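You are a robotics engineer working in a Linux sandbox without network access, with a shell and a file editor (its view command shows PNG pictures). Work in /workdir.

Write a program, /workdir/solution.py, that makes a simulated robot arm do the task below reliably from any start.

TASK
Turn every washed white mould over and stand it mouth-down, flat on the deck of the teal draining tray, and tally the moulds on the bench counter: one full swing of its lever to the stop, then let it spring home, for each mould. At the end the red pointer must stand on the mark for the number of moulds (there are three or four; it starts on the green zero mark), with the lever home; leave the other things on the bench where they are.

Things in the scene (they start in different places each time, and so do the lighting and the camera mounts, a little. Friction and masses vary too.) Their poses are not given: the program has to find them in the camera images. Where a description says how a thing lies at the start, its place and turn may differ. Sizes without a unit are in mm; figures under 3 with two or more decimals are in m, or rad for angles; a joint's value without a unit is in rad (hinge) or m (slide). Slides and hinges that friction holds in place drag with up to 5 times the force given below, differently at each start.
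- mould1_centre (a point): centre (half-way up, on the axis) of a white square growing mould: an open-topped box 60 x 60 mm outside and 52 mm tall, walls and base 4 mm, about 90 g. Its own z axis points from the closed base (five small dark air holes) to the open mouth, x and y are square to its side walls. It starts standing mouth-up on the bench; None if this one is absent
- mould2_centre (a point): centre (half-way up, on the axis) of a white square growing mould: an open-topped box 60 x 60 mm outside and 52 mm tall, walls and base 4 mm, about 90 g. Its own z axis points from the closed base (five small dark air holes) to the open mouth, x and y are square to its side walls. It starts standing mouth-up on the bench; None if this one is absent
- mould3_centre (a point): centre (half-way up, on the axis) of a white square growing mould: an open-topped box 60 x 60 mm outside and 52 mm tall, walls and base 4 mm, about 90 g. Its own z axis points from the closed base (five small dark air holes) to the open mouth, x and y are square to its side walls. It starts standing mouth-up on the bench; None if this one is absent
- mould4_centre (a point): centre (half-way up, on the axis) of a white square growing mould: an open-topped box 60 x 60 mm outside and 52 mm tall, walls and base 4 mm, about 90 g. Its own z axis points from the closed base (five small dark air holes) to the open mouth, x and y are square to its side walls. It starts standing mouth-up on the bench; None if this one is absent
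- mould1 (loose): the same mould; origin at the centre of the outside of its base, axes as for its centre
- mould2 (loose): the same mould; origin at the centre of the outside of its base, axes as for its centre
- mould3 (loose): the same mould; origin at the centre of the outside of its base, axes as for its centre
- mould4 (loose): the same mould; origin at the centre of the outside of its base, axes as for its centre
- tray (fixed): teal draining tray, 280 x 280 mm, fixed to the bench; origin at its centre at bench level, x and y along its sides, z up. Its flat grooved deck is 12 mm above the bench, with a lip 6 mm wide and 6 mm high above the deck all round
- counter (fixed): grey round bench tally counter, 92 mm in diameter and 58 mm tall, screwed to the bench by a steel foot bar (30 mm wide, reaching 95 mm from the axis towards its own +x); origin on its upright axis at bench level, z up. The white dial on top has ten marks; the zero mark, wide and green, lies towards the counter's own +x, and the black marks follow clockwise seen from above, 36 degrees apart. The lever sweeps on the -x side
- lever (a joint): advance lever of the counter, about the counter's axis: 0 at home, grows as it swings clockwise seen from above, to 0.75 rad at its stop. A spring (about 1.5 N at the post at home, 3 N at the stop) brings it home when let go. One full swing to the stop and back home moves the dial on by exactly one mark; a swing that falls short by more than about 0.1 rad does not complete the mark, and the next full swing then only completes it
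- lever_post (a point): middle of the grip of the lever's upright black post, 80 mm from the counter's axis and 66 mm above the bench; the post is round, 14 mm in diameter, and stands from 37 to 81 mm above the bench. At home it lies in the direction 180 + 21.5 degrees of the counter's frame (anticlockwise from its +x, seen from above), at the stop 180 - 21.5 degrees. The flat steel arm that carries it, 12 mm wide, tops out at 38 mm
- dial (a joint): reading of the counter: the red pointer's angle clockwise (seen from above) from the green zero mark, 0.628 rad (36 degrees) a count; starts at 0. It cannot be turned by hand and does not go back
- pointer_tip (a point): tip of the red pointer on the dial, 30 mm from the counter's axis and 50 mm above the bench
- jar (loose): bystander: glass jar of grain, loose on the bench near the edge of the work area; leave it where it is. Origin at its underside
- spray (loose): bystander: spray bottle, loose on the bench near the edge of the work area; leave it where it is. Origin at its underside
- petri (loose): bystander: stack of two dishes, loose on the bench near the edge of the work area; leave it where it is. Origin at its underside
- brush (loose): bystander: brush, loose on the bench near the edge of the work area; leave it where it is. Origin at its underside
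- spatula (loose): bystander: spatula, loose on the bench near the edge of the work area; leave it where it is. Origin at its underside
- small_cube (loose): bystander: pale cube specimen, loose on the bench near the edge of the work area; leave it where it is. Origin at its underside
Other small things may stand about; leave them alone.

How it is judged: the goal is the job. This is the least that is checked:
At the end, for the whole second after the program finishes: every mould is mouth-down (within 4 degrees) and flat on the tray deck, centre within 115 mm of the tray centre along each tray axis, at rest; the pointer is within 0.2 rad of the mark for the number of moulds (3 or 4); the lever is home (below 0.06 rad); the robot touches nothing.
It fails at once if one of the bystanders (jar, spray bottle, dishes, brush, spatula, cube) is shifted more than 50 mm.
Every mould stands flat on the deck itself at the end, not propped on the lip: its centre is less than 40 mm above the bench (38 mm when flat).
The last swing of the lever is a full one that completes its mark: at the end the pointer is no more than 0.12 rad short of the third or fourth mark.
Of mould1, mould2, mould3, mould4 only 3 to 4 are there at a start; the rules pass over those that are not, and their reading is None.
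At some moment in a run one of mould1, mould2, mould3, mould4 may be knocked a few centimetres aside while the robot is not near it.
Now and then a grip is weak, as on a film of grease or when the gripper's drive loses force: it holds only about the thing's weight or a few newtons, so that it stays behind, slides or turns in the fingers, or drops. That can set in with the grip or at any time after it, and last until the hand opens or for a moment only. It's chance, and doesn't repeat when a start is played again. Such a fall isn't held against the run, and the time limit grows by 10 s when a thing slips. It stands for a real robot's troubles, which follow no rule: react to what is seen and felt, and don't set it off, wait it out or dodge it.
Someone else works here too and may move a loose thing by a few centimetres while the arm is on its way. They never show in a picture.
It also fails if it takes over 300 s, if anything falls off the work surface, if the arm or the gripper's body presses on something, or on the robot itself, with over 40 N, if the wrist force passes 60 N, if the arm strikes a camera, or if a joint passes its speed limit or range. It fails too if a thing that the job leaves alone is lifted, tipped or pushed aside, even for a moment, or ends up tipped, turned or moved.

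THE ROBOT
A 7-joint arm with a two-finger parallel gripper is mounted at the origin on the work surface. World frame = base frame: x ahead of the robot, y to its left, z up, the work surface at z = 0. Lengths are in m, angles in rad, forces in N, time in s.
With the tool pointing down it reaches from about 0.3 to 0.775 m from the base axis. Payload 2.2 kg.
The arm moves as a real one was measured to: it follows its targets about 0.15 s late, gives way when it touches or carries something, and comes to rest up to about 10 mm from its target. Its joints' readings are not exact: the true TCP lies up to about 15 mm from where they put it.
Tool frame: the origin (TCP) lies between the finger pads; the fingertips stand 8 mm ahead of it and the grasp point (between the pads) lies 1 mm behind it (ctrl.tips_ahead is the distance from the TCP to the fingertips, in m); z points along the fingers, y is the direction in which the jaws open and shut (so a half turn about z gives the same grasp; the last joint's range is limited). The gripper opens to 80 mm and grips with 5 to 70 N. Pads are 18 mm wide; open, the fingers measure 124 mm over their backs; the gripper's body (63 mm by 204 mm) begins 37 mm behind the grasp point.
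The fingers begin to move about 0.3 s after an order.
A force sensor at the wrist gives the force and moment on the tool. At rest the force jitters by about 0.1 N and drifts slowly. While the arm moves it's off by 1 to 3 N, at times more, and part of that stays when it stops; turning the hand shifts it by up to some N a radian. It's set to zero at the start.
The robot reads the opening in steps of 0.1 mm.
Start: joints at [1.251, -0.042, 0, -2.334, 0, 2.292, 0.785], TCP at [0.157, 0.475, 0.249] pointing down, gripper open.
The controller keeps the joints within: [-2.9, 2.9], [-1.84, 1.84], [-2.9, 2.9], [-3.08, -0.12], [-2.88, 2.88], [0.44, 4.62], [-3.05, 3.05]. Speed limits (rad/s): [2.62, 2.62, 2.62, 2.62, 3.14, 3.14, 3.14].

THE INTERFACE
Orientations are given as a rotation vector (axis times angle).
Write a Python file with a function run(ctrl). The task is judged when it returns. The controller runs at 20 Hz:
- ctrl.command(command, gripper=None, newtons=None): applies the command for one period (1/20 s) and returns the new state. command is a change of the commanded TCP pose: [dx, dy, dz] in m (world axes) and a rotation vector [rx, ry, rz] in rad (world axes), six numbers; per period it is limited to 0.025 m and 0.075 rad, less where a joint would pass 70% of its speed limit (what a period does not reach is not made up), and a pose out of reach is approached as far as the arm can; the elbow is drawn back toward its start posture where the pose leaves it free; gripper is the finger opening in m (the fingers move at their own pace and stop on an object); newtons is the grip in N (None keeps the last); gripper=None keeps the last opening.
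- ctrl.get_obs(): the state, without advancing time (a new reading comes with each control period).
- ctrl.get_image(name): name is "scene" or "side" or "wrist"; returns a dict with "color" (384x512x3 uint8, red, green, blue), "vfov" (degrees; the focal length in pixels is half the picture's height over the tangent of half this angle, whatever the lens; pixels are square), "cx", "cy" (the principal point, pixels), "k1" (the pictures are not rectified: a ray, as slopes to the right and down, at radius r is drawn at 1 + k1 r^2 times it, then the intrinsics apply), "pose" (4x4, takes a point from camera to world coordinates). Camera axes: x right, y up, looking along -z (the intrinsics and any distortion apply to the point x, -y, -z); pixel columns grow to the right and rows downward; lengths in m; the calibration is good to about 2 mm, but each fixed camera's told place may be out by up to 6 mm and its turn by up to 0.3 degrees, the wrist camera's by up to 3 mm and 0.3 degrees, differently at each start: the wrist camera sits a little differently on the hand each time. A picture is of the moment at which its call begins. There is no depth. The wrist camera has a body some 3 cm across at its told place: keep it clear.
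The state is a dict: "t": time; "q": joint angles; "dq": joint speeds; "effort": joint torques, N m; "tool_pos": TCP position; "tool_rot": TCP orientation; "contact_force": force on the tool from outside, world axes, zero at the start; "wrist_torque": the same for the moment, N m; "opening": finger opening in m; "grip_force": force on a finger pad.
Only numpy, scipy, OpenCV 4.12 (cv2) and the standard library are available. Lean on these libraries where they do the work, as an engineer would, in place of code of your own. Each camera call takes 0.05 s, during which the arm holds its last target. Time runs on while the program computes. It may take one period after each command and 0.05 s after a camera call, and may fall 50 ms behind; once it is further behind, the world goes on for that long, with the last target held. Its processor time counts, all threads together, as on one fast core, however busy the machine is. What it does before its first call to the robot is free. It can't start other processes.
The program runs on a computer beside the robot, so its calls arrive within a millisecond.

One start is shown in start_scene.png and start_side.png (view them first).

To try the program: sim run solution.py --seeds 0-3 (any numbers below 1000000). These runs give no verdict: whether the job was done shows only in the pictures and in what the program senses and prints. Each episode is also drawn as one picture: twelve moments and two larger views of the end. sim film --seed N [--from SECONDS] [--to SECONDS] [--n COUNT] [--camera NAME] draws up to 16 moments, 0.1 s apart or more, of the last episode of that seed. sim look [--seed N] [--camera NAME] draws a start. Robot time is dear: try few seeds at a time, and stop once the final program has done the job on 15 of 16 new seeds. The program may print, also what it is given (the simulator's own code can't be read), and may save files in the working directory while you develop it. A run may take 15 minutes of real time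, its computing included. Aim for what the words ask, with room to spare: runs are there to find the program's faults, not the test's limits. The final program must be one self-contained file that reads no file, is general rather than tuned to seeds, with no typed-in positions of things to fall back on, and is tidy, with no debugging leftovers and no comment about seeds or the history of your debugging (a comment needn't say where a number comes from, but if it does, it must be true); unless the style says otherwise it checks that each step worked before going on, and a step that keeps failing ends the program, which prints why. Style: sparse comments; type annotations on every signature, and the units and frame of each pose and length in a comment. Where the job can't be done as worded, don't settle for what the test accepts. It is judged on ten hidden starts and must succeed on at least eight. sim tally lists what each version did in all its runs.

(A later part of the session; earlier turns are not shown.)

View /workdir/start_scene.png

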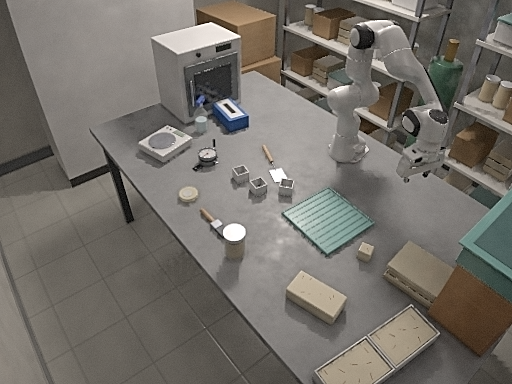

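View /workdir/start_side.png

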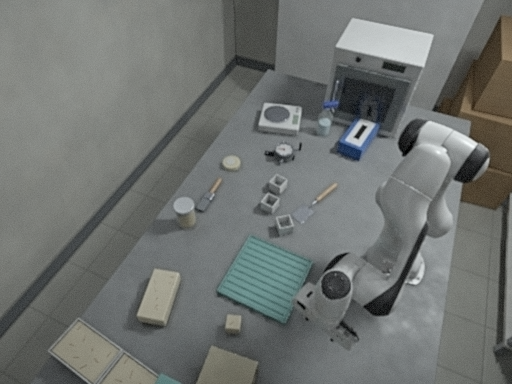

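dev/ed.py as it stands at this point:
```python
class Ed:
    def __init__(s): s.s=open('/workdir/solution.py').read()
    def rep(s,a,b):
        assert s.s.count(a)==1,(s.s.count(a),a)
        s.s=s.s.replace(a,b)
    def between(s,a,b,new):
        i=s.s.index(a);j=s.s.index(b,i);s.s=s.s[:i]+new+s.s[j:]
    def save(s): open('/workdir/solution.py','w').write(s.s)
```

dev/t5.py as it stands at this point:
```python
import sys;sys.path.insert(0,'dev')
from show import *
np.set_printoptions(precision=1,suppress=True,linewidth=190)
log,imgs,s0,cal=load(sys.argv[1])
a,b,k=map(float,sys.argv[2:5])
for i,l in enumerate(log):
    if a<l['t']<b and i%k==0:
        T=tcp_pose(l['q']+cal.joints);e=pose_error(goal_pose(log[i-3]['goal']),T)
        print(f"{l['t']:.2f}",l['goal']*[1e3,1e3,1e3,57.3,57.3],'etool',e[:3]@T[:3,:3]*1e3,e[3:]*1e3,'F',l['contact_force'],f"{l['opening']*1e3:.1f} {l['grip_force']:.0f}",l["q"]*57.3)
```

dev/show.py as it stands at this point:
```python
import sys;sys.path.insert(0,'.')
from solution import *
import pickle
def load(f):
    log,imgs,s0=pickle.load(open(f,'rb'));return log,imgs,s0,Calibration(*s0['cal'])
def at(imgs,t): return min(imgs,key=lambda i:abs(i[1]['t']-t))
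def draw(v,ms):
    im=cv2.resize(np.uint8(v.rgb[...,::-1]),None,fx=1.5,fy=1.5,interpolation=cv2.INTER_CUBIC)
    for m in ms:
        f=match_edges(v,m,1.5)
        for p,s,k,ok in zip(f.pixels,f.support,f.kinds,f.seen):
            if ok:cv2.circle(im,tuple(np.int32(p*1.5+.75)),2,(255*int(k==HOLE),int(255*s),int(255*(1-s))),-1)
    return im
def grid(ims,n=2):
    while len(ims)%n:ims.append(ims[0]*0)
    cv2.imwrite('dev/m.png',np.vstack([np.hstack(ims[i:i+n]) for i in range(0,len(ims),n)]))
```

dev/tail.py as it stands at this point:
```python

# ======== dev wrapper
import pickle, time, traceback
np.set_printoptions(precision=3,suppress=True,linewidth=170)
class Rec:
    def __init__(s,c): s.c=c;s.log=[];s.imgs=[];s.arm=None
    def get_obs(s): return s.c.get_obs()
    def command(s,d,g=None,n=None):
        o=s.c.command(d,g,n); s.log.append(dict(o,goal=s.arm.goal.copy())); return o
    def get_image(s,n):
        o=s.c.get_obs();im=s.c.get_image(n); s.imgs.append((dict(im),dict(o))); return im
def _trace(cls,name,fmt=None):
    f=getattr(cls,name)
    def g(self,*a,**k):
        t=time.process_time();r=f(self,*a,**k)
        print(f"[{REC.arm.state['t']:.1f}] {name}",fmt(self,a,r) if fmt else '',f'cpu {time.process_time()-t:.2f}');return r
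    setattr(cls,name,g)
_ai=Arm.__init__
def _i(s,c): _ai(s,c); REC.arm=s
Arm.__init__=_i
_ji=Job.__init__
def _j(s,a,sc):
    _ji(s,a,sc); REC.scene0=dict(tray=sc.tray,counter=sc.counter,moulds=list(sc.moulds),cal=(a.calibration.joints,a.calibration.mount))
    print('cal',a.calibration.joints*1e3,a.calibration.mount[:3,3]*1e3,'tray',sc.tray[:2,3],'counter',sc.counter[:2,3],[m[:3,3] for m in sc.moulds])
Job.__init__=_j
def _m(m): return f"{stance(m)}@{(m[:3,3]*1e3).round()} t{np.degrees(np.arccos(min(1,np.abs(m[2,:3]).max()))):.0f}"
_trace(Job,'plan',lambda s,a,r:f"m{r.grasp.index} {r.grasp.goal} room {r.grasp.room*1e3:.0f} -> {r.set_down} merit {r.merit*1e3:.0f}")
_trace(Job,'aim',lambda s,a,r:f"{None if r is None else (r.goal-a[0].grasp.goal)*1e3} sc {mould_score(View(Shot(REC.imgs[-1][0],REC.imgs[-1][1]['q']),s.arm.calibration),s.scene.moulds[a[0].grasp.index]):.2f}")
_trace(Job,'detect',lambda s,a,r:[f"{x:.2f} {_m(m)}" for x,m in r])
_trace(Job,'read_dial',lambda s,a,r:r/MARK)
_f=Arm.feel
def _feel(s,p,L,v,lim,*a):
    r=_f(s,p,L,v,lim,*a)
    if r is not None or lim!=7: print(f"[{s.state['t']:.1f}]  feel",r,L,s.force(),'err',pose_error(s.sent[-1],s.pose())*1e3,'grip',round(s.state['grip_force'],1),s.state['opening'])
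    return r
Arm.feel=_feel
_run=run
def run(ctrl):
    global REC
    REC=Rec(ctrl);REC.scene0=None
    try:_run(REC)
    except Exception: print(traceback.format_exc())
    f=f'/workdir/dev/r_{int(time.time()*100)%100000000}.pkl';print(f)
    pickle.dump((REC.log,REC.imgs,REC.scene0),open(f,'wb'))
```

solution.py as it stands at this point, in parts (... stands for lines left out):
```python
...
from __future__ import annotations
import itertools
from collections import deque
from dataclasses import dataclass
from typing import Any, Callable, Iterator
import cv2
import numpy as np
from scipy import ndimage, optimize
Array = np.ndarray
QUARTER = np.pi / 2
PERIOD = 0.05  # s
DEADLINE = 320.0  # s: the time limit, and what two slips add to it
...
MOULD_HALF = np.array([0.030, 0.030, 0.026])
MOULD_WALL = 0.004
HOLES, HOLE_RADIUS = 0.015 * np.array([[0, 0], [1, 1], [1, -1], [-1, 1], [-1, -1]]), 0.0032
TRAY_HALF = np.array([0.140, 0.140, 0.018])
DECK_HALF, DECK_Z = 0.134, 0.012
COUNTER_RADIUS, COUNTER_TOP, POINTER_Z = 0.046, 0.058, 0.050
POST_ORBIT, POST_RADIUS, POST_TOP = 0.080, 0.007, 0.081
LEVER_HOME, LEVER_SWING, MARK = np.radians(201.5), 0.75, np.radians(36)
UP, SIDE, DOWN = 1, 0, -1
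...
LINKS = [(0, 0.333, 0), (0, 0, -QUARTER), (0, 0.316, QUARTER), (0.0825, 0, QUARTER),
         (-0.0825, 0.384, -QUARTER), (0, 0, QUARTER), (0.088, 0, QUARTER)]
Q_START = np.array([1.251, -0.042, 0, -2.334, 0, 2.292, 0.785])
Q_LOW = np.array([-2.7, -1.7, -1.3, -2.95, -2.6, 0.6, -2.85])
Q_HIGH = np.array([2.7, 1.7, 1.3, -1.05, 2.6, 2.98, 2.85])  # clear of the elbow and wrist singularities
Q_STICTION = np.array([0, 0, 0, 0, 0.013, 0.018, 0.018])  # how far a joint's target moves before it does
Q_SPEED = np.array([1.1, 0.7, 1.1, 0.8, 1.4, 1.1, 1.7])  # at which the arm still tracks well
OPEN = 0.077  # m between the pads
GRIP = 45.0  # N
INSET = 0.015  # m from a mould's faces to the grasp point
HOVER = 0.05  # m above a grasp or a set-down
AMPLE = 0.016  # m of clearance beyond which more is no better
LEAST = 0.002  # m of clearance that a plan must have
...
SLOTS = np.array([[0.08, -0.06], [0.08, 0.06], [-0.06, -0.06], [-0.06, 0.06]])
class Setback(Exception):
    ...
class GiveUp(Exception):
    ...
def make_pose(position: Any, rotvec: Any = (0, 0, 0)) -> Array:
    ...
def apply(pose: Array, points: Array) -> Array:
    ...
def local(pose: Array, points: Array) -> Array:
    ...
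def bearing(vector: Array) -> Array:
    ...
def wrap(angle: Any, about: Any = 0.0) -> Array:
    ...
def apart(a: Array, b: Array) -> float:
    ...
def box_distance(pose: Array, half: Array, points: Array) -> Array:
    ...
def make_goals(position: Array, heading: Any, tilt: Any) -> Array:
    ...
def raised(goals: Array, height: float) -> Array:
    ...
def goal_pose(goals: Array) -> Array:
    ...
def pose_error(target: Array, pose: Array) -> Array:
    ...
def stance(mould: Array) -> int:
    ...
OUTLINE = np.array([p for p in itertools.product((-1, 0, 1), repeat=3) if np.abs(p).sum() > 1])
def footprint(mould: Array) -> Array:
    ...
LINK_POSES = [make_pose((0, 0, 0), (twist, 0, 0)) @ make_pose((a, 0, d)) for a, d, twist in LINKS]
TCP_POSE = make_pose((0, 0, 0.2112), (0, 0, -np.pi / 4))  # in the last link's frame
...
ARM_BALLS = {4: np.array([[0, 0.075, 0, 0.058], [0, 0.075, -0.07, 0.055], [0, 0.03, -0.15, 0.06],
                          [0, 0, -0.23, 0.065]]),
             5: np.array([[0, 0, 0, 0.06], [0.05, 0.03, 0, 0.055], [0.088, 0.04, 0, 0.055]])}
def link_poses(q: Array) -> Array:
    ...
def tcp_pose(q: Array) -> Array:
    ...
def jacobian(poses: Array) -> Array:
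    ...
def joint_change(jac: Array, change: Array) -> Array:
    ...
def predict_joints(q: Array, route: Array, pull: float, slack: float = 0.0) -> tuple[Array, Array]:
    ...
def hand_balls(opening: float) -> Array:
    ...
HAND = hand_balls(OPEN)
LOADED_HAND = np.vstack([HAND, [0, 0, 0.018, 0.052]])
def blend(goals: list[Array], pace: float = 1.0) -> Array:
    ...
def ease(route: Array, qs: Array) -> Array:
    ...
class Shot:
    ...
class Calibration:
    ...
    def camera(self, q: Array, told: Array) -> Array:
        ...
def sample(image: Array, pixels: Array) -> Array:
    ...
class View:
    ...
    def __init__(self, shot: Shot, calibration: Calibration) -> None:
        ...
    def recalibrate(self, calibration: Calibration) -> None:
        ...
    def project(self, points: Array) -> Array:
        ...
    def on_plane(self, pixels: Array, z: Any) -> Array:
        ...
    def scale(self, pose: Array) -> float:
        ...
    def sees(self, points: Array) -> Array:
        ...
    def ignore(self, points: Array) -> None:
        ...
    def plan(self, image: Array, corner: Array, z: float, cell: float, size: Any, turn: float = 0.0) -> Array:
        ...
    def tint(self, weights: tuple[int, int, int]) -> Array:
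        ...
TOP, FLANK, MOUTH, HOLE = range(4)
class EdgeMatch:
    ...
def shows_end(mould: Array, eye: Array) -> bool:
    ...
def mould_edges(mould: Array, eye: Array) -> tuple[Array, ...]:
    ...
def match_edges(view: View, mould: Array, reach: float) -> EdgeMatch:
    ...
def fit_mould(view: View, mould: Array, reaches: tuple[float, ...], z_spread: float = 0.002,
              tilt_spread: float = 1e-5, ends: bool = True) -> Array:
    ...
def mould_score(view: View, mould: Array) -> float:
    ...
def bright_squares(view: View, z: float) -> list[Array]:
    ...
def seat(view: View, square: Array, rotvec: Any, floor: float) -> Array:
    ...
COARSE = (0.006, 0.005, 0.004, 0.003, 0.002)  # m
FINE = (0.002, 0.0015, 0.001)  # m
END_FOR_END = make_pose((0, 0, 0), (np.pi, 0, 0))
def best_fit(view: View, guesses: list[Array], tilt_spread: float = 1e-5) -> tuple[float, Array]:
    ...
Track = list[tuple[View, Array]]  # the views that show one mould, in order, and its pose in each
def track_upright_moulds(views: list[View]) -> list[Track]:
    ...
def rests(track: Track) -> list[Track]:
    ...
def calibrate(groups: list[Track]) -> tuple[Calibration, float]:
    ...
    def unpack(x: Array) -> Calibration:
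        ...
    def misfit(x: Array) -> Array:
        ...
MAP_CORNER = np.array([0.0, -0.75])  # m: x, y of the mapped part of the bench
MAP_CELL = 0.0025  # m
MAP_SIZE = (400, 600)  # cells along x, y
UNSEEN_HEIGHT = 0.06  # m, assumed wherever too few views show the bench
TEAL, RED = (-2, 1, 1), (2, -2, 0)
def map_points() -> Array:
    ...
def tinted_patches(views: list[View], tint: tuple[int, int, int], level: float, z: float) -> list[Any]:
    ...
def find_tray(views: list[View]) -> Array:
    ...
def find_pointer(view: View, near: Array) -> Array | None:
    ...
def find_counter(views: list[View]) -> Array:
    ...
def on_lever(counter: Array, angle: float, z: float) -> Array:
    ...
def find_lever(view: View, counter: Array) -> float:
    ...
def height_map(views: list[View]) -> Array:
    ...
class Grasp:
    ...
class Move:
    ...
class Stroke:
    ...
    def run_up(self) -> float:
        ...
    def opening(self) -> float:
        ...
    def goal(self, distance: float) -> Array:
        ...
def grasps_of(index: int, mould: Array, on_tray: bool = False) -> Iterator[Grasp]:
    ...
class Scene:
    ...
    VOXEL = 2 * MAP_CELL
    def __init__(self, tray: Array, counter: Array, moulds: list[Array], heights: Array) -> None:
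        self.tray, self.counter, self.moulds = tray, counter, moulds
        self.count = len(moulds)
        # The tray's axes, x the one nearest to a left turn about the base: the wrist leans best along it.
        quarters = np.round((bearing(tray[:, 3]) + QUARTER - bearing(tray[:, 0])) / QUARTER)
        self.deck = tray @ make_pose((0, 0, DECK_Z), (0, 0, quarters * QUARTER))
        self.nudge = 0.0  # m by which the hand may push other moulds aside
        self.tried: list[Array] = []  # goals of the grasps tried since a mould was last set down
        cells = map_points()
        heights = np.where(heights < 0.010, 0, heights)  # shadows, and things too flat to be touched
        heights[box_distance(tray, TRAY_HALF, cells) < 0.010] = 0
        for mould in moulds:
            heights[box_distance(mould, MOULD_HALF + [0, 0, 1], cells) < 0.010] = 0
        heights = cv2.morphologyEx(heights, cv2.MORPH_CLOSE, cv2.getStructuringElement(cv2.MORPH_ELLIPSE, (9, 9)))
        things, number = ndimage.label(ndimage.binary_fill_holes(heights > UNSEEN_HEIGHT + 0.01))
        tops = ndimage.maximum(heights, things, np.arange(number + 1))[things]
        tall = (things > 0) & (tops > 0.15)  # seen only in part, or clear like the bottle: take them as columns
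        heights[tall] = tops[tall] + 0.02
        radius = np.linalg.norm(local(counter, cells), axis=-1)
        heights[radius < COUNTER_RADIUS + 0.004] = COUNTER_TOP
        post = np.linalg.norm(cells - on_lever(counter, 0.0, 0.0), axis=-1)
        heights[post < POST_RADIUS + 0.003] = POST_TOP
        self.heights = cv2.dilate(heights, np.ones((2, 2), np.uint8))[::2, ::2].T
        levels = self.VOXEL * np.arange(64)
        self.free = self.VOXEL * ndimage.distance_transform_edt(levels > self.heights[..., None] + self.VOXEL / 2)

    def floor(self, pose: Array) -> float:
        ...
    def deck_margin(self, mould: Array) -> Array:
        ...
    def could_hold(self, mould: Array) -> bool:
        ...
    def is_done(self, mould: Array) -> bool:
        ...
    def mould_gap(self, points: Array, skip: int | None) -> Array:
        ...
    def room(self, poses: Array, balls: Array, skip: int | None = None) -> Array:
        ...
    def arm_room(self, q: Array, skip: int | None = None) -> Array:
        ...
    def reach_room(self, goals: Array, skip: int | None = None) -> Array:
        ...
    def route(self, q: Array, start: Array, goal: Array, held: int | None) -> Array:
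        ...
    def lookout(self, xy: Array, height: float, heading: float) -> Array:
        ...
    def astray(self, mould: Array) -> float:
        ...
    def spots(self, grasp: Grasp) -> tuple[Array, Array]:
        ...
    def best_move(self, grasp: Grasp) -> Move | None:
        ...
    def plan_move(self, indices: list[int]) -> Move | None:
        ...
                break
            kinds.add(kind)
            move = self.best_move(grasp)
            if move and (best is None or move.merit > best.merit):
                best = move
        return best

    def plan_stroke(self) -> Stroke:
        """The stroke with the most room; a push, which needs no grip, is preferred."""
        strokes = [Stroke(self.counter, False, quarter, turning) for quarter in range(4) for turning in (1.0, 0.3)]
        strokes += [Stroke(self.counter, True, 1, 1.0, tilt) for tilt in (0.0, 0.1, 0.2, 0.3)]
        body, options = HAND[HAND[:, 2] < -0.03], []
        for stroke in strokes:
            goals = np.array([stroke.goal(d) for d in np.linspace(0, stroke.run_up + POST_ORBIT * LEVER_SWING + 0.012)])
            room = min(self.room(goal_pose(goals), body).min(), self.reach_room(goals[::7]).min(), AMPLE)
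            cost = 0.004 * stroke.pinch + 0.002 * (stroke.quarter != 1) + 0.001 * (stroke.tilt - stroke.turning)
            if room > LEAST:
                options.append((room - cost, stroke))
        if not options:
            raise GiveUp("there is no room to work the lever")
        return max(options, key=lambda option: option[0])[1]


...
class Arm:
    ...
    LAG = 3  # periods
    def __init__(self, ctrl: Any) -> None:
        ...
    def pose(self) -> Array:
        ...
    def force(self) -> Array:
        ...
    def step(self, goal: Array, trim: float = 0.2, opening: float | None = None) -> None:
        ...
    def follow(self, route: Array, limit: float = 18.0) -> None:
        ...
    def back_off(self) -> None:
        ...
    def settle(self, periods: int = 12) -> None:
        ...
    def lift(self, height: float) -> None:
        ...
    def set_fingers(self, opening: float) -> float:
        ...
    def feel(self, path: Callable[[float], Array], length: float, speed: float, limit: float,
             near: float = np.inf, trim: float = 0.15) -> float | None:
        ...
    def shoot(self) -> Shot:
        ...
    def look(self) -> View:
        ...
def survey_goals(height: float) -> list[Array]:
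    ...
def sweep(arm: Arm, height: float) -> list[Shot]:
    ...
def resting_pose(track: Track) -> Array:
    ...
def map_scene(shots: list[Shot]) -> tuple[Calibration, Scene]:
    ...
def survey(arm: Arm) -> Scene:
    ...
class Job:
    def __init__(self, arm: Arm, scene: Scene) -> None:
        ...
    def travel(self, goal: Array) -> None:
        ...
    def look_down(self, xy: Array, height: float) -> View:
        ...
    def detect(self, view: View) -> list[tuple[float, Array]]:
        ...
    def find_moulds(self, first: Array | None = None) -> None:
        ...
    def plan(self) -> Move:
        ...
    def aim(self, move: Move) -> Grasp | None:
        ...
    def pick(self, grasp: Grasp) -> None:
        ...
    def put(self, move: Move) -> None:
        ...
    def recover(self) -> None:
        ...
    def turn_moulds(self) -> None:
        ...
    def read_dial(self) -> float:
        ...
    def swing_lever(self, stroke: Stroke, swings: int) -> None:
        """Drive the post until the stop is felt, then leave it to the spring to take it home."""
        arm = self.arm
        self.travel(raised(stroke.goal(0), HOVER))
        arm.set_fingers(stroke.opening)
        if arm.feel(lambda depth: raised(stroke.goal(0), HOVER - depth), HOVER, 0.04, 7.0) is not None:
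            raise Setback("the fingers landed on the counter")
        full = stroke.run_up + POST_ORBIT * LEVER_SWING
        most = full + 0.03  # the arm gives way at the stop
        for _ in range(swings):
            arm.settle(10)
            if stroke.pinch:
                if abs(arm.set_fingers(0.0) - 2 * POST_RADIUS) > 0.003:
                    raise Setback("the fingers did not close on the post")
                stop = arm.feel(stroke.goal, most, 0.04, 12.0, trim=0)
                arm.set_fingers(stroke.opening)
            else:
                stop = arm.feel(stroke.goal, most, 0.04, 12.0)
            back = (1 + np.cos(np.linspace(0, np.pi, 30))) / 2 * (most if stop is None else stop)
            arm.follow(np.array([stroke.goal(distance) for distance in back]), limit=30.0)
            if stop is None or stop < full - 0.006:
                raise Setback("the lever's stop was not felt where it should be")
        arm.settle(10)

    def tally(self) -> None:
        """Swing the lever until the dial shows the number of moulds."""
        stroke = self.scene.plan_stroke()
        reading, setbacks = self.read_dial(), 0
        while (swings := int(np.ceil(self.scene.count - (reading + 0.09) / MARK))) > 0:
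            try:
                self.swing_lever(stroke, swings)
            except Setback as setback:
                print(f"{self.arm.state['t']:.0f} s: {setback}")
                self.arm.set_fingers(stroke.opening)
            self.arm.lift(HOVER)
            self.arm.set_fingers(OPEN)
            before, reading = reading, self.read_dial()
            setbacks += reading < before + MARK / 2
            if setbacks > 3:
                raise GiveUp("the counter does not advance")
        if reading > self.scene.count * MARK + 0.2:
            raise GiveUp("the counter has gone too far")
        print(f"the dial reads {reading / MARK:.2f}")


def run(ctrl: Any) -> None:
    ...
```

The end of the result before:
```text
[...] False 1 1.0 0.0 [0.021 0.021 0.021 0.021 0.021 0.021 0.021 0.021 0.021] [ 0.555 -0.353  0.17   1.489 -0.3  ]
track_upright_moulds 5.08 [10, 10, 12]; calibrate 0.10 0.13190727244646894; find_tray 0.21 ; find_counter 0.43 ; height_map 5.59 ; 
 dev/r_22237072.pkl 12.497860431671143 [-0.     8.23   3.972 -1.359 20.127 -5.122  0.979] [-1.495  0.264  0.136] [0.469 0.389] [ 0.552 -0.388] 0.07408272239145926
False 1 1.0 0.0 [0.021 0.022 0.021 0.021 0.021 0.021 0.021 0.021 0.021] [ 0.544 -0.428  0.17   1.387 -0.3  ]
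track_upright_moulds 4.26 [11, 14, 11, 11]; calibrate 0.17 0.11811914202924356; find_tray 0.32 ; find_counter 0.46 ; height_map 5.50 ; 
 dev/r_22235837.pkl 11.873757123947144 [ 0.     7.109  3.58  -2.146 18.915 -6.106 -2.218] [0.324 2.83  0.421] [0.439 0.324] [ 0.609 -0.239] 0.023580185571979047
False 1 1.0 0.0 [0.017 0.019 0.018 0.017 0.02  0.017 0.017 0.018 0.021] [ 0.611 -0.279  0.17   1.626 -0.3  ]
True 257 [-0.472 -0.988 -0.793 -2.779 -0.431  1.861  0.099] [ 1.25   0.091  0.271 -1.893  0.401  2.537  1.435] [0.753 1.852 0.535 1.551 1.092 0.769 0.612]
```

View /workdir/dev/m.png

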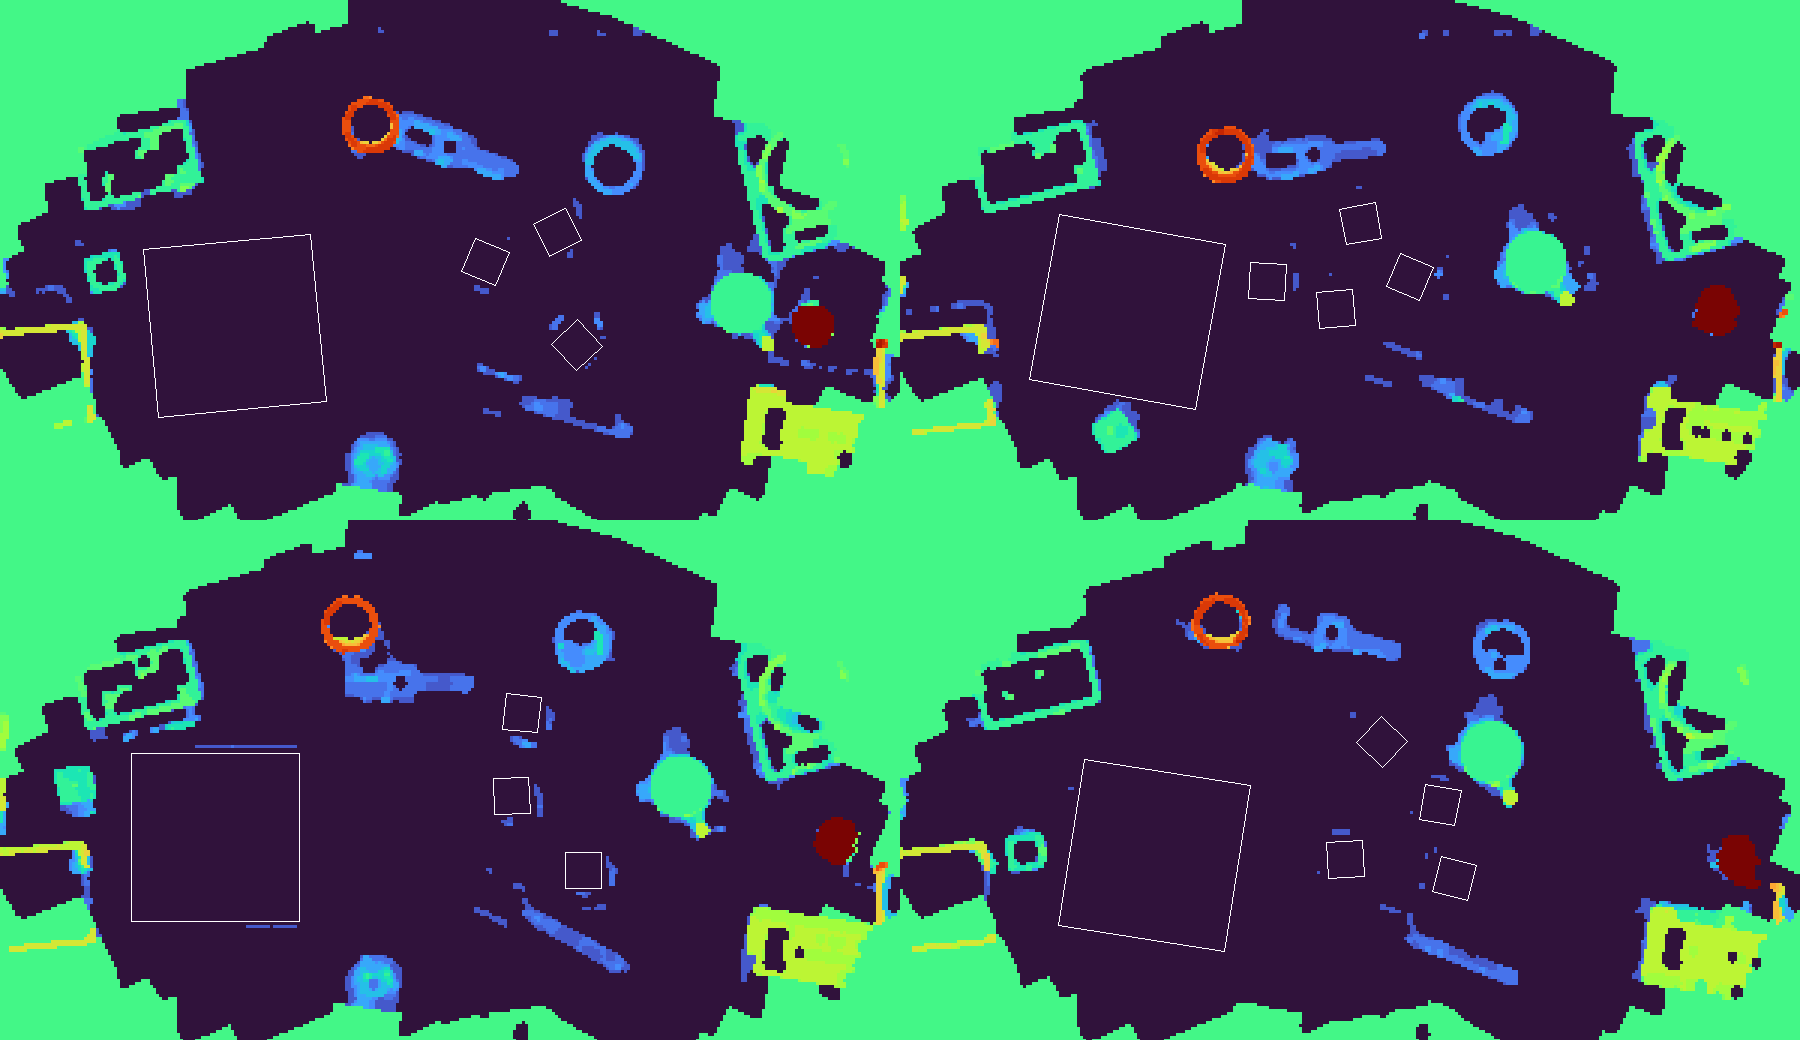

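```bash
cd /workdir; python - <<'E'
import sys;sys.path.insert(0,'dev')
from ed import Ed
e=Ed()
e.between("        things, number = ndimage","        radius = np.linalg.norm(local(counter",'''        # A tall thing is seen only in part, or is clear like the bottle: take it as a solid column.
        things = ndimage.binary_fill_holes(heights > UNSEEN_HEIGHT + 0.01)
        tall = ndimage.binary_dilation(heights > 0.15, iterations=int(0.08 / MAP_CELL), mask=things)
        heights[tall] = ndimage.maximum_filter(heights, int(0.16 / MAP_CELL))[tall] + 0.02
''')
e.save()
E
cat > dev/lever.py <<'E'

def _skip(s):
    if getattr(s,'again',0): raise GiveUp('enough')
    s.again=1; s.arm.ctrl.get_image('side')
Job.turn_moulds=_skip
Job.find_moulds=lambda s:s.arm.ctrl.get_image('side')
_trace(Scene,'plan_stroke',lambda s,a,r:(r.pinch,r.quarter,r.turning,r.tilt))
E
cat solution.py dev/tail.py dev/lever.py > dev/run.py; sim run dev/run.py --seeds 107
```

```text
seed 107: ran (43.78 s, 6.52 s of it while the program computed)
  peaks (forces smoothed over 0.04 s; joint_speed as a share of its limit): {'wrist_N': 7.49, 'joint_speed': 0.34}
  printed:
    cal [-0.     7.447  3.549 -1.82  18.425 -6.459 -0.181] [-1.753  1.185  1.618] tray [0.455 0.357] counter [ 0.491 -0.489] [array([ 0.423, -0.214,  0.026]), array([ 0.611, -0.181,  0.026]), array([ 0.562, -0.061,  0.026])]
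    [25.5] plan_stroke (True, 1, 1.0, 0.1) cpu 0.09
    [34.7] read_dial 0.004627550356013027 cpu 0.13
    Traceback (most recent call last):
      File "/workdir/dev/run.py", line 1369, in run
        try:_run(REC)
            ~~~~^^^^^
      File "/workdir/dev/run.py", line 1323, in run
        job.tally()
        ~~~~~~~~~^^
      File "/workdir/dev/run.py", line 1301, in tally
        self.swing_lever(stroke, swings)
        ~~~~~~~~~~~~~~~~^^^^^^^^^^^^^^^^
      File "/workdir/dev/run.py", line 1285, in swing_lever
        stop = arm.feel(stroke.goal, most, 0.04, 12.0, trim=0)
    TypeError: _feel() got an unexpected keyword argument 'trim'
    
    /workdir/dev/r_22303983.pkl
seed 107 drawn, picture: /workdir/pics/film_40_107.png
1 run
```

```bash
cd /workdir; sed -i 's/def _feel(s,p,L,v,lim,\*a):/def _feel(s,p,L,v,lim,*a,**k):/; s/r=_f(s,p,L,v,lim,\*a)/r=_f(s,p,L,v,lim,*a,**k)/' dev/tail.py; cat solution.py dev/tail.py dev/lever.py > dev/run.py; sim run dev/run.py --seeds 107 | tee dev/o.txt; P=$(grep -o 'dev/r_[0-9]*.pkl' dev/o.txt); python dev/t5.py $P 38 49 4 | cut -c1-150; python - $P <<'E'
import sys;sys.path.insert(0,'dev')
from show import *
log,imgs,s0,cal=load(sys.argv[1])
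ims=[]
for im,o in (imgs[32],imgs[-2]):
    v=View(Shot(im,o['q']),cal);ims.append(np.uint8(v.plan(v.rgb,np.array([.33,-.70]),.085,.0005,(560,600))[...,::-1]))
a,b=[np.float32(i[0]['color'][...,::-1]) for i in (imgs[31],imgs[-1])]
ims.append(cv2.resize(np.uint8(np.clip(128+3*(a-b*a.mean()/b.mean()),0,255))[60:210,240:380],(560,600)))
grid(ims,3)
E
```

View /workdir/dev/m.png

```text
seed 107: ran (63.8 s, 5.9 s of it while the program computed)
  peaks (forces smoothed over 0.04 s; joint_speed as a share of its limit): {'wrist_N': 14.51, 'joint_speed': 0.36}; upsets: ['mould2 knocked at 54.8 s']
  printed:
    cal [-0.     7.447  3.549 -1.82  18.425 -6.459 -0.181] [-1.753  1.185  1.618] tray [0.455 0.357] counter [ 0.491 -0.489] [array([ 0.423, -0.214,  0.026]), array([ 0.611, -0.181,  0.026]), array([ 0.562, -0.061,  0.026])]
    [25.5] plan_stroke (True, 1, 1.0, 0.1) cpu 0.08
    [34.1] read_dial 0.005217913901697858 cpu 0.11
    [43.8]  feel 0.07600000000000005 0.09 [ -2.04  -11.329  -2.628] err [  5.894  17.748   1.313   6.366 -21.087 -89.189] grip 45.1 0.013287
    [49.0]  feel 0.07200000000000005 0.09 [-7.638 -9.553  1.342] err [   4.438   14.568    1.285   -4.49   -22.709 -105.028] grip 45.6 0.013287
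    [54.2]  feel 0.07800000000000006 0.09 [ -3.552 -10.19   -3.31 ] err [   6.558   19.829    1.281    2.952  -22.163 -108.382] grip 45.1 0.013287
    [62.4] read_dial 2.99697736809759 cpu 0.22
    the dial reads 3.00
    stopped: enough
    /workdir/dev/r_22312083.pkl
seed 107 drawn, picture: /workdir/pics/film_41_107.png
1 run
38.20 [ 424.  -532.9  121.   123.6    5.7] etool [-5.4  1.2 -8.4] [-13.4  24.8 -29.6] F [-0.2  0.3 -2.5] 77.0 0 [ -57.6   34.9    6.1 -102.9   -4.9  1
38.40 [ 424.  -532.9  121.   123.6    5.7] etool [ 7.2 -2.5  1.5] [ 12.   35.7 -24.1] F [0.8 0.3 0.9] 77.0 0 [ -56.5   34.9    5.3 -101.3   -4.9  144.
38.60 [ 424.  -532.9  121.   123.6    5.7] etool [ 8.6 -2.1  2.3] [ 18.5  31.6 -20.1] F [ 0.1  0.5 -0.5] 77.0 0 [ -55.8   34.9    4.6 -101.1   -4.9  1
38.80 [ 424.  -532.9  121.   123.6    5.7] etool [ 8.5 -1.2  2.2] [ 20.7  28.2 -20. ] F [ 0.2  0.5 -0. ] 66.1 0 [ -55.5   34.9    4.1 -101.1   -4.9  1
39.00 [ 424.  -532.9  121.   123.6    5.7] etool [ 8.5 -0.9  2. ] [ 22.6  25.5 -20.7] F [ 0.5  0.5 -0.1] 46.3 0 [ -55.2   34.9    3.8 -101.1   -4.9  1
39.20 [ 424.  -532.9  121.   123.6    5.7] etool [ 8.4 -0.6  1.9] [ 24.3  22.9 -21.2] F [ 0.9  0.4 -0.3] 30.8 0 [ -54.9   34.9    3.5 -101.1   -4.9  1
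39.40 [ 424.  -532.9  121.   123.6    5.7] etool [ 8.4 -0.3  1.8] [ 25.9  20.6 -21.7] F [ 0.5  0.4 -0.4] 30.0 0 [ -54.6   34.9    3.2 -101.1   -4.9  1
39.60 [ 424.  -532.9  113.   123.6    5.7] etool [6.  0.2 1.5] [ 23.3  14.5 -21.5] F [0.1 0.8 0.5] 30.0 0 [ -54.3   34.9    2.9 -101.5   -4.9  144.4 -
39.80 [ 424.  -532.9  105.   123.6    5.7] etool [-1.3  0.6  0.9] [  9.9   0.5 -18.4] F [0.  1.4 0.8] 30.0 0 [ -54.    35.2    2.5 -102.3   -4.9  144.
40.00 [ 424.  -532.9   97.   123.6    5.7] etool [-5.3  0.9 -1.2] [ -1.3 -10.7 -14.9] F [-0.3  0.   0.4] 30.0 0 [ -53.7   36.     2.2 -102.3   -4.9  1
40.20 [ 424.  -532.9   89.   123.6    5.7] etool [-6.5  0.9 -1.8] [ -5.6 -13.4 -11.4] F [ 0.5  1.4 -0.5] 30.0 0 [ -53.5   36.9    2.  -102.2   -4.8  1
40.40 [ 424.  -532.9   81.   123.6    5.7] etool [-3.7  0.5 -1.7] [ -4.8 -10.4  -8.2] F [0.9 0.9 0. ] 30.0 0 [ -53.3   38.1    1.8 -101.5   -4.5  145.
40.60 [ 424.  -532.9   73.   123.6    5.7] etool [-1.2  0.1 -2.8] [-4.4 -7.9 -5.7] F [ 0.4 -0.1  0.3] 30.0 0 [ -53.2   39.4    1.7 -100.7   -4.3  146.
40.80 [ 424.  -532.9   71.   123.6    5.7] etool [ 0.5 -0.1 -2.1] [-3.4 -5.7 -3.7] F [ 0.5  0.5 -0.7] 30.0 0 [ -53.    40.4    1.5 -100.1   -4.1  146.
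41.00 [ 424.  -532.9   71.   123.6    5.7] etool [ 2.2 -0.3 -1.7] [-1.2 -2.8 -1.6] F [0.7 0.7 0.2] 30.0 0 [ -52.9   40.6    1.4  -99.9   -4.   146.9 -
41.20 [ 424.  -532.9   71.   123.6    5.7] etool [ 2.6 -0.4 -1.5] [-0.7 -1.6  0.1] F [0.7 0.3 0.1] 30.0 0 [ -52.9   40.6    1.3  -99.9   -3.8  146.9 -
41.40 [ 424.  -532.9   71.   123.6    5.7] etool [ 2.6 -0.3 -1.5] [-0.5 -1.3  1.4] F [ 0.6  0.5 -0.2] 30.0 0 [ -52.8   40.6    1.2  -99.9   -3.7  146.
41.60 [ 424.  -532.9   71.   123.6    5.7] etool [ 2.6 -0.3 -1.5] [-0.5 -1.3  2.3] F [ 0.6  0.3 -0.2] 23.8 0 [ -52.7   40.6    1.2  -99.9   -3.6  146.
41.80 [ 424.  -532.9   71.   123.6    5.7] etool [ 2.8  1.2 -1.4] [ 0.8 -2.1  6. ] F [-2.2  0.4 -0. ] 13.3 45 [ -52.5   40.5    0.8  -99.9   -3.4  147
42.00 [ 422.9 -531.2   71.   122.2    5.7] etool [ 2.8  1.2 -1.5] [ 0.8 -2.2  6.3] F [-1.5  0.8  0.9] 13.3 45 [ -52.5   40.5    0.8  -99.9   -3.4  147
42.20 [ 419.  -524.2   71.   116.4    5.7] etool [ 4.6  1.1 -1.8] [-5.3  0.9 13. ] F [-3.6  1.1  5. ] 13.3 45 [ -51.8   40.3    0.1 -100.3   -2.5  147
42.40 [ 415.8 -516.9   71.   110.7    5.7] etool [ 4.7  1.1 -1.8] [-8.2 -4.8  7.4] F [-3.8  0.6  5.1] 13.3 45 [ -50.1   39.3   -1.6 -102.    -1.9  147
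42.60 [ 413.4 -509.3   71.   105.     5.7] etool [ 5.1  1.1 -1.8] [-5.5 -8.9  6.3] F [-4.   0.   4.4] 13.3 45 [ -48.1   38.4   -3.3 -103.8   -1.5  147
42.80 [ 411.7 -501.5   71.    99.3    5.7] etool [ 5.   1.  -1.9] [ -4.  -12.7   7.6] F [-5.2 -1.   4.3] 13.3 45 [ -46.2   37.5   -5.  -105.5   -1.2  
43.00 [ 410.8 -493.5   71.    93.5    5.7] etool [ 5.   1.  -1.9] [ -3.  -16.5   9.2] F [-7.   1.   4.9] 13.3 45 [ -44.2   36.7   -6.5 -107.    -0.9  
43.20 [ 410.7 -485.5   71.    87.8    5.7] etool [ 4.8  0.9 -1.9] [ -2.3 -20.3  10.8] F [-6.2  0.5  4.5] 13.3 45 [ -42.3   36.    -8.  -108.4   -0.8  
43.40 [ 411.4 -477.6   71.    82.1    5.7] etool [ 4.2  1.  -2. ] [ -1.6 -22.8  13.1] F [-5.5  0.   7.7] 13.3 46 [ -40.5   35.3   -9.3 -109.6   -0.7  
43.60 [ 412.9 -469.7   71.    76.3    5.7] etool [ 3.8  1.  -2. ] [ -0.6 -22.4  15.7] F [-6.6  0.   8.3] 13.3 46 [ -38.8   34.8  -10.3 -110.7   -0.5  
43.80 [ 415.2 -462.1   71.    70.6    5.7] etool [10.5  0.5 -2.5] [  7.4 -20.8  10.7] F [ -2.  -11.3  -2.6] 13.3 45 [ -37.6   34.7  -11.3 -110.9   -0.
44.00 [ 415.9 -460.2   71.    69.2    5.7] etool [17.8 -0.4 -3.5] [ 14.1 -19.1 -12.2] F [ -3.4 -14.3  -1.6] 13.3 45 [ -36.8   34.8  -12.1 -111.    -0.
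44.20 [ 415.9 -460.2   71.    69.2    5.7] etool [12.  -1.3 -4.5] [  9.1 -18.4  12.4] F [-0.6 -0.2  1.4] 19.6 0 [ -36.6   34.8  -11.8 -111.2   -0.5  1
44.40 [ 415.9 -460.2   71.    69.2    5.7] etool [-1.1 -2.4 -7. ] [ -1.1 -21.4  20.3] F [ 0.6  0.6 -0. ] 29.8 0 [ -35.9   34.8  -11.3 -111.7   -0.5  1
44.60 [ 415.8 -460.4   71.    69.3    5.7] etool [-0.  -1.9 -7. ] [ -1.  -21.2  24.3] F [ 0.1  0.4 -0.2] 30.0 0 [ -36.    34.8  -11.4 -111.7   -0.5  1
44.80 [ 414.1 -465.3   71.    73.1    5.7] etool [ 2.4 -2.8 -2.1] [  5.6 -21.5  -1. ] F [ 1.2 -0.2 -0.8] 30.0 0 [ -36.4   34.3  -11.2 -111.7   -1.2  1
45.00 [ 411.6 -476.3   71.    81.1    5.7] etool [ 5.6 -2.1  5.1] [ 11.9 -17.2 -23.1] F [ 1.5 -0.3  0.8] 30.0 0 [ -38.6   33.5   -9.7 -111.7   -2.4  1
45.20 [ 410.7 -491.4   71.    92.     5.7] etool [4.6 3.  5.3] [  8.8  -8.6 -26.7] F [0.6 0.  0.4] 30.0 0 [ -42.7   33.5   -6.9 -111.6   -3.3  149.8  
45.40 [ 412.9 -507.5   71.   103.7    5.7] etool [1.1 4.4 9.7] [  5.4   2.9 -26.6] F [-0.9  0.3  0.9] 30.0 0 [ -47.4   33.7   -3.2 -110.5   -4.2  150.
45.60 [ 417.6 -521.2   71.   114.     5.7] etool [-1.7  3.3  8. ] [  3.   12.6 -24.1] F [1.1 0.4 0.4] 30.0 0 [ -51.5   35.4    0.3 -107.9   -4.8  150.
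45.80 [ 422.1 -529.9   71.   121.1    5.7] etool [-4.7  1.8  0.7] [ -4.2  11.7 -21. ] F [0.9 0.7 0.2] 30.0 0 [ -54.3   37.9    2.8 -104.8   -5.4  149.
46.00 [ 424.  -532.9   71.   123.6    5.7] etool [-1.5 -0.4 -0.1] [ -4.8  11.9 -19.9] F [ 0.2 -0.5 -0.6] 30.0 0 [ -55.5   39.6    4.  -101.8   -5.6  1
46.20 [ 424.  -532.9   71.   123.6    5.7] etool [ 2.1 -0.5 -0.5] [ -5.1   8.5 -27.6] F [ 0.5 -0.2  0.1] 30.0 0 [ -55.5   40.4    4.1 -100.2   -5.6  1
46.40 [ 424.  -532.9   71.   123.6    5.7] etool [ 2.5 -0.5 -1.1] [ -6.6   6.9 -30.2] F [ 0.4  0.6 -0.3] 30.0 0 [ -55.5   40.6    4.1  -99.9   -5.6  1
46.60 [ 424.  -532.9   71.   123.6    5.7] etool [ 2.4 -0.4 -1.2] [ -6.9   6.7 -30.2] F [ 0.3  0.5 -0.2] 30.0 0 [ -55.5   40.6    4.1  -99.9   -5.6  1
46.80 [ 424.  -532.9   71.   123.6    5.7] etool [ 2.4  0.1 -1.2] [ -6.7   6.2 -29.7] F [0.  0.3 0. ] 27.8 0 [ -55.5   40.6    4.1  -99.9   -5.6  146.
47.00 [ 424.  -532.9   71.   123.6    5.7] etool [ 2.4  1.2 -1.4] [ -5.9   4.4 -28.2] F [-2.8  1.2  1.9] 13.3 45 [ -55.4   40.6    3.8  -99.9   -5.6  
47.20 [ 424.  -532.9   71.   123.6    5.7] etool [ 2.4  1.3 -1.4] [ -4.6   1.9 -29.2] F [-0.7  1.1  3.3] 13.3 45 [ -55.2   40.6    3.6  -99.9   -5.6  
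47.40 [ 419.9 -526.    71.   117.9    5.7] etool [ 4.4  1.3 -1.5] [ -8.3   6.7 -12.2] F [-3.6  3.8  4.2] 13.3 45 [ -54.5   40.6    2.9  -99.9   -4.6  
47.60 [ 416.6 -518.8   71.   112.1    5.7] etool [ 7.   1.2 -1.7] [-12.5   1.7 -19.6] F [-3.8  3.   4.6] 13.3 45 [ -52.8   39.9    1.1 -101.    -3.6  
47.80 [ 413.9 -511.2   71.   106.4    5.7] etool [ 7.3  1.1 -1.7] [-13.   -5.4 -18.6] F [-5.5  2.3  2.1] 13.3 45 [ -50.7   38.9   -0.8 -102.7   -3.   
48.00 [ 412.  -503.5   71.   100.7    5.7] etool [ 7.6  1.  -1.8] [-10.9  -9.5 -17.3] F [-5.1  2.3  3.7] 13.3 45 [ -48.7   38.    -2.7 -104.4   -2.5  
48.20 [ 411.  -495.5   71.    95.     5.7] etool [ 7.7  0.9 -1.8] [ -8.9 -13.4 -15. ] F [-7.1  1.   2.4] 13.3 45 [ -46.6   37.1   -4.4 -106.    -2.1  
48.40 [ 410.7 -487.5   71.    89.2    5.7] etool [ 7.8  0.9 -1.8] [ -7.3 -17.6 -12.6] F [-7.8  1.5  4.1] 13.3 45 [ -44.6   36.4   -6.  -107.4   -1.9  
48.60 [ 411.2 -479.6   71.    83.5    5.7] etool [ 7.8  0.8 -1.9] [ -5.9 -21.5 -10. ] F [-8.6  1.3  4.7] 13.3 46 [ -42.6   35.7   -7.5 -108.6   -1.7  
48.80 [ 412.5 -471.7   71.    77.8    5.7] etool [ 6.9  0.9 -2. ] [ -5.  -23.3  -6.9] F [-6.6  0.9  7.4] 13.3 46 [ -40.7   35.1   -8.7 -109.9   -1.5
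```

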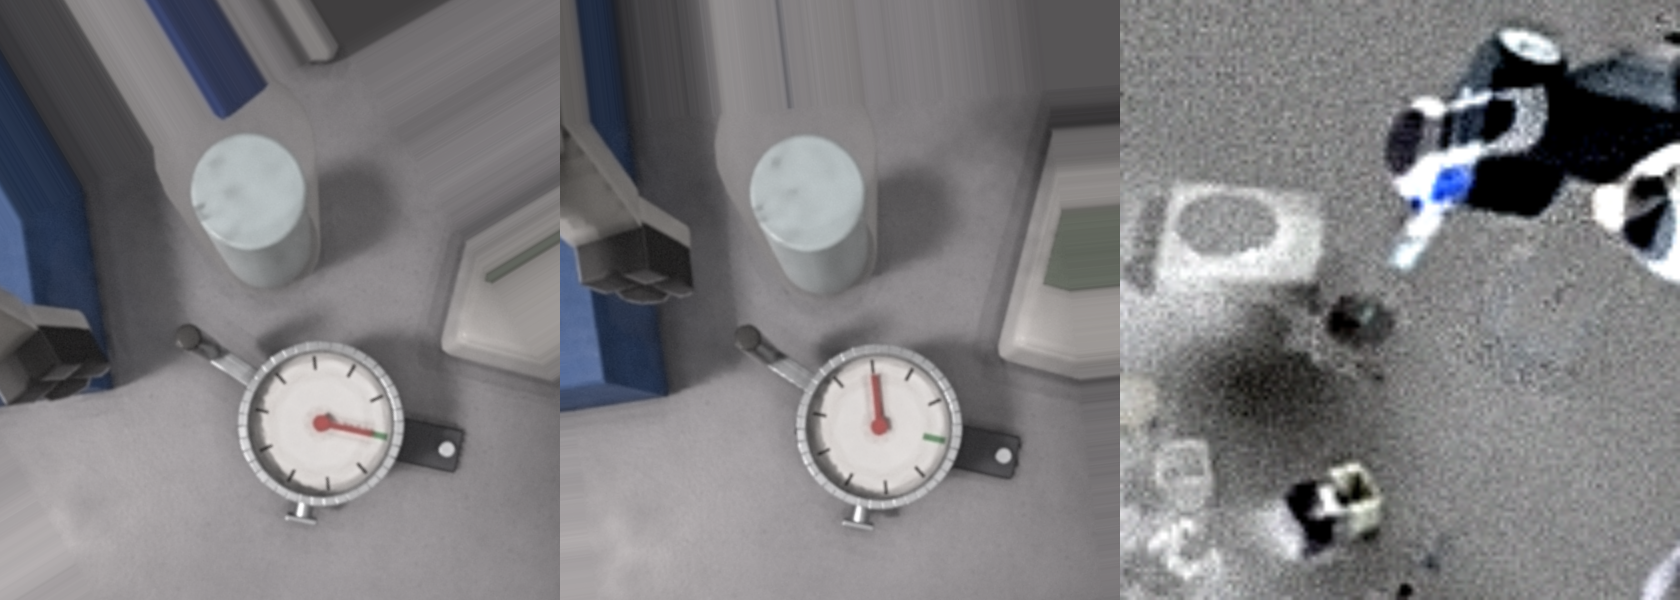

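```bash
cd /workdir; python - <<'E'
import sys;sys.path.insert(0,'dev')
from ed import Ed
e=Ed()
e.rep('''        self.travel(raised(stroke.goal(0), HOVER))
        arm.set_fingers(stroke.opening)
''','''        self.travel(raised(stroke.goal(0.02), HOVER))  # short of whatever stands behind the post
        arm.set_fingers(stroke.opening)
        arm.follow(blend([arm.goal, raised(stroke.goal(0), HOVER)], 0.3))
        arm.settle(8)
''')
e.rep("most = full + 0.03  #","most = full + 0.035  #")
e.rep("most, 0.04, 12.0, trim=0)","most, 0.04, 15.0, trim=0)")
e.save()
E
md5sum solution.py; sim run solution.py --seeds 110-113
```

```text
6d72fd4dd8c9a35c7bd08027db7c4129  solution.py
seed 110: ran (195.47 s, 9.28 s of it while the program computed)
  peaks (forces smoothed over 0.04 s; joint_speed as a share of its limit): {'wrist_N': 21.26, 'joint_speed': 0.51}; upsets: ['mould3 knocked at 52.1 s']
  printed:
    the dial reads 3.99
    4 moulds are mouth-down on the tray and tallied
seed 111: ran (158.27 s, 9.67 s of it while the program computed)
  peaks (forces smoothed over 0.04 s; joint_speed as a share of its limit): {'wrist_N': 25.27, 'joint_speed': 0.49}; upsets: ['mould1 knocked at 13.7 s']
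  printed:
    the dial reads 2.98
    3 moulds are mouth-down on the tray and tallied
seed 112: ran (155.91 s, 9.21 s of it while the program computed)
  peaks (forces smoothed over 0.04 s; joint_speed as a share of its limit): {'wrist_N': 13.84, 'joint_speed': 0.53}; upsets: ['mould1 knocked at 57.4 s']
  printed:
    the dial reads 2.97
    3 moulds are mouth-down on the tray and tallied
seed 113: ran (158.94 s, 8.89 s of it while the program computed)
  peaks (forces smoothed over 0.04 s; joint_speed as a share of its limit): {'wrist_N': 18.83, 'joint_speed': 0.48}
  printed:
    the dial reads 2.98
    3 moulds are mouth-down on the tray and tallied
seed 110 drawn, picture: /workdir/pics/film_45_110.png
seed 111 drawn, picture: /workdir/pics/film_45_111.png
seed 112 drawn, picture: /workdir/pics/film_45_112.png
seed 113 drawn, picture: /workdir/pics/film_45_113.png
4 run
```

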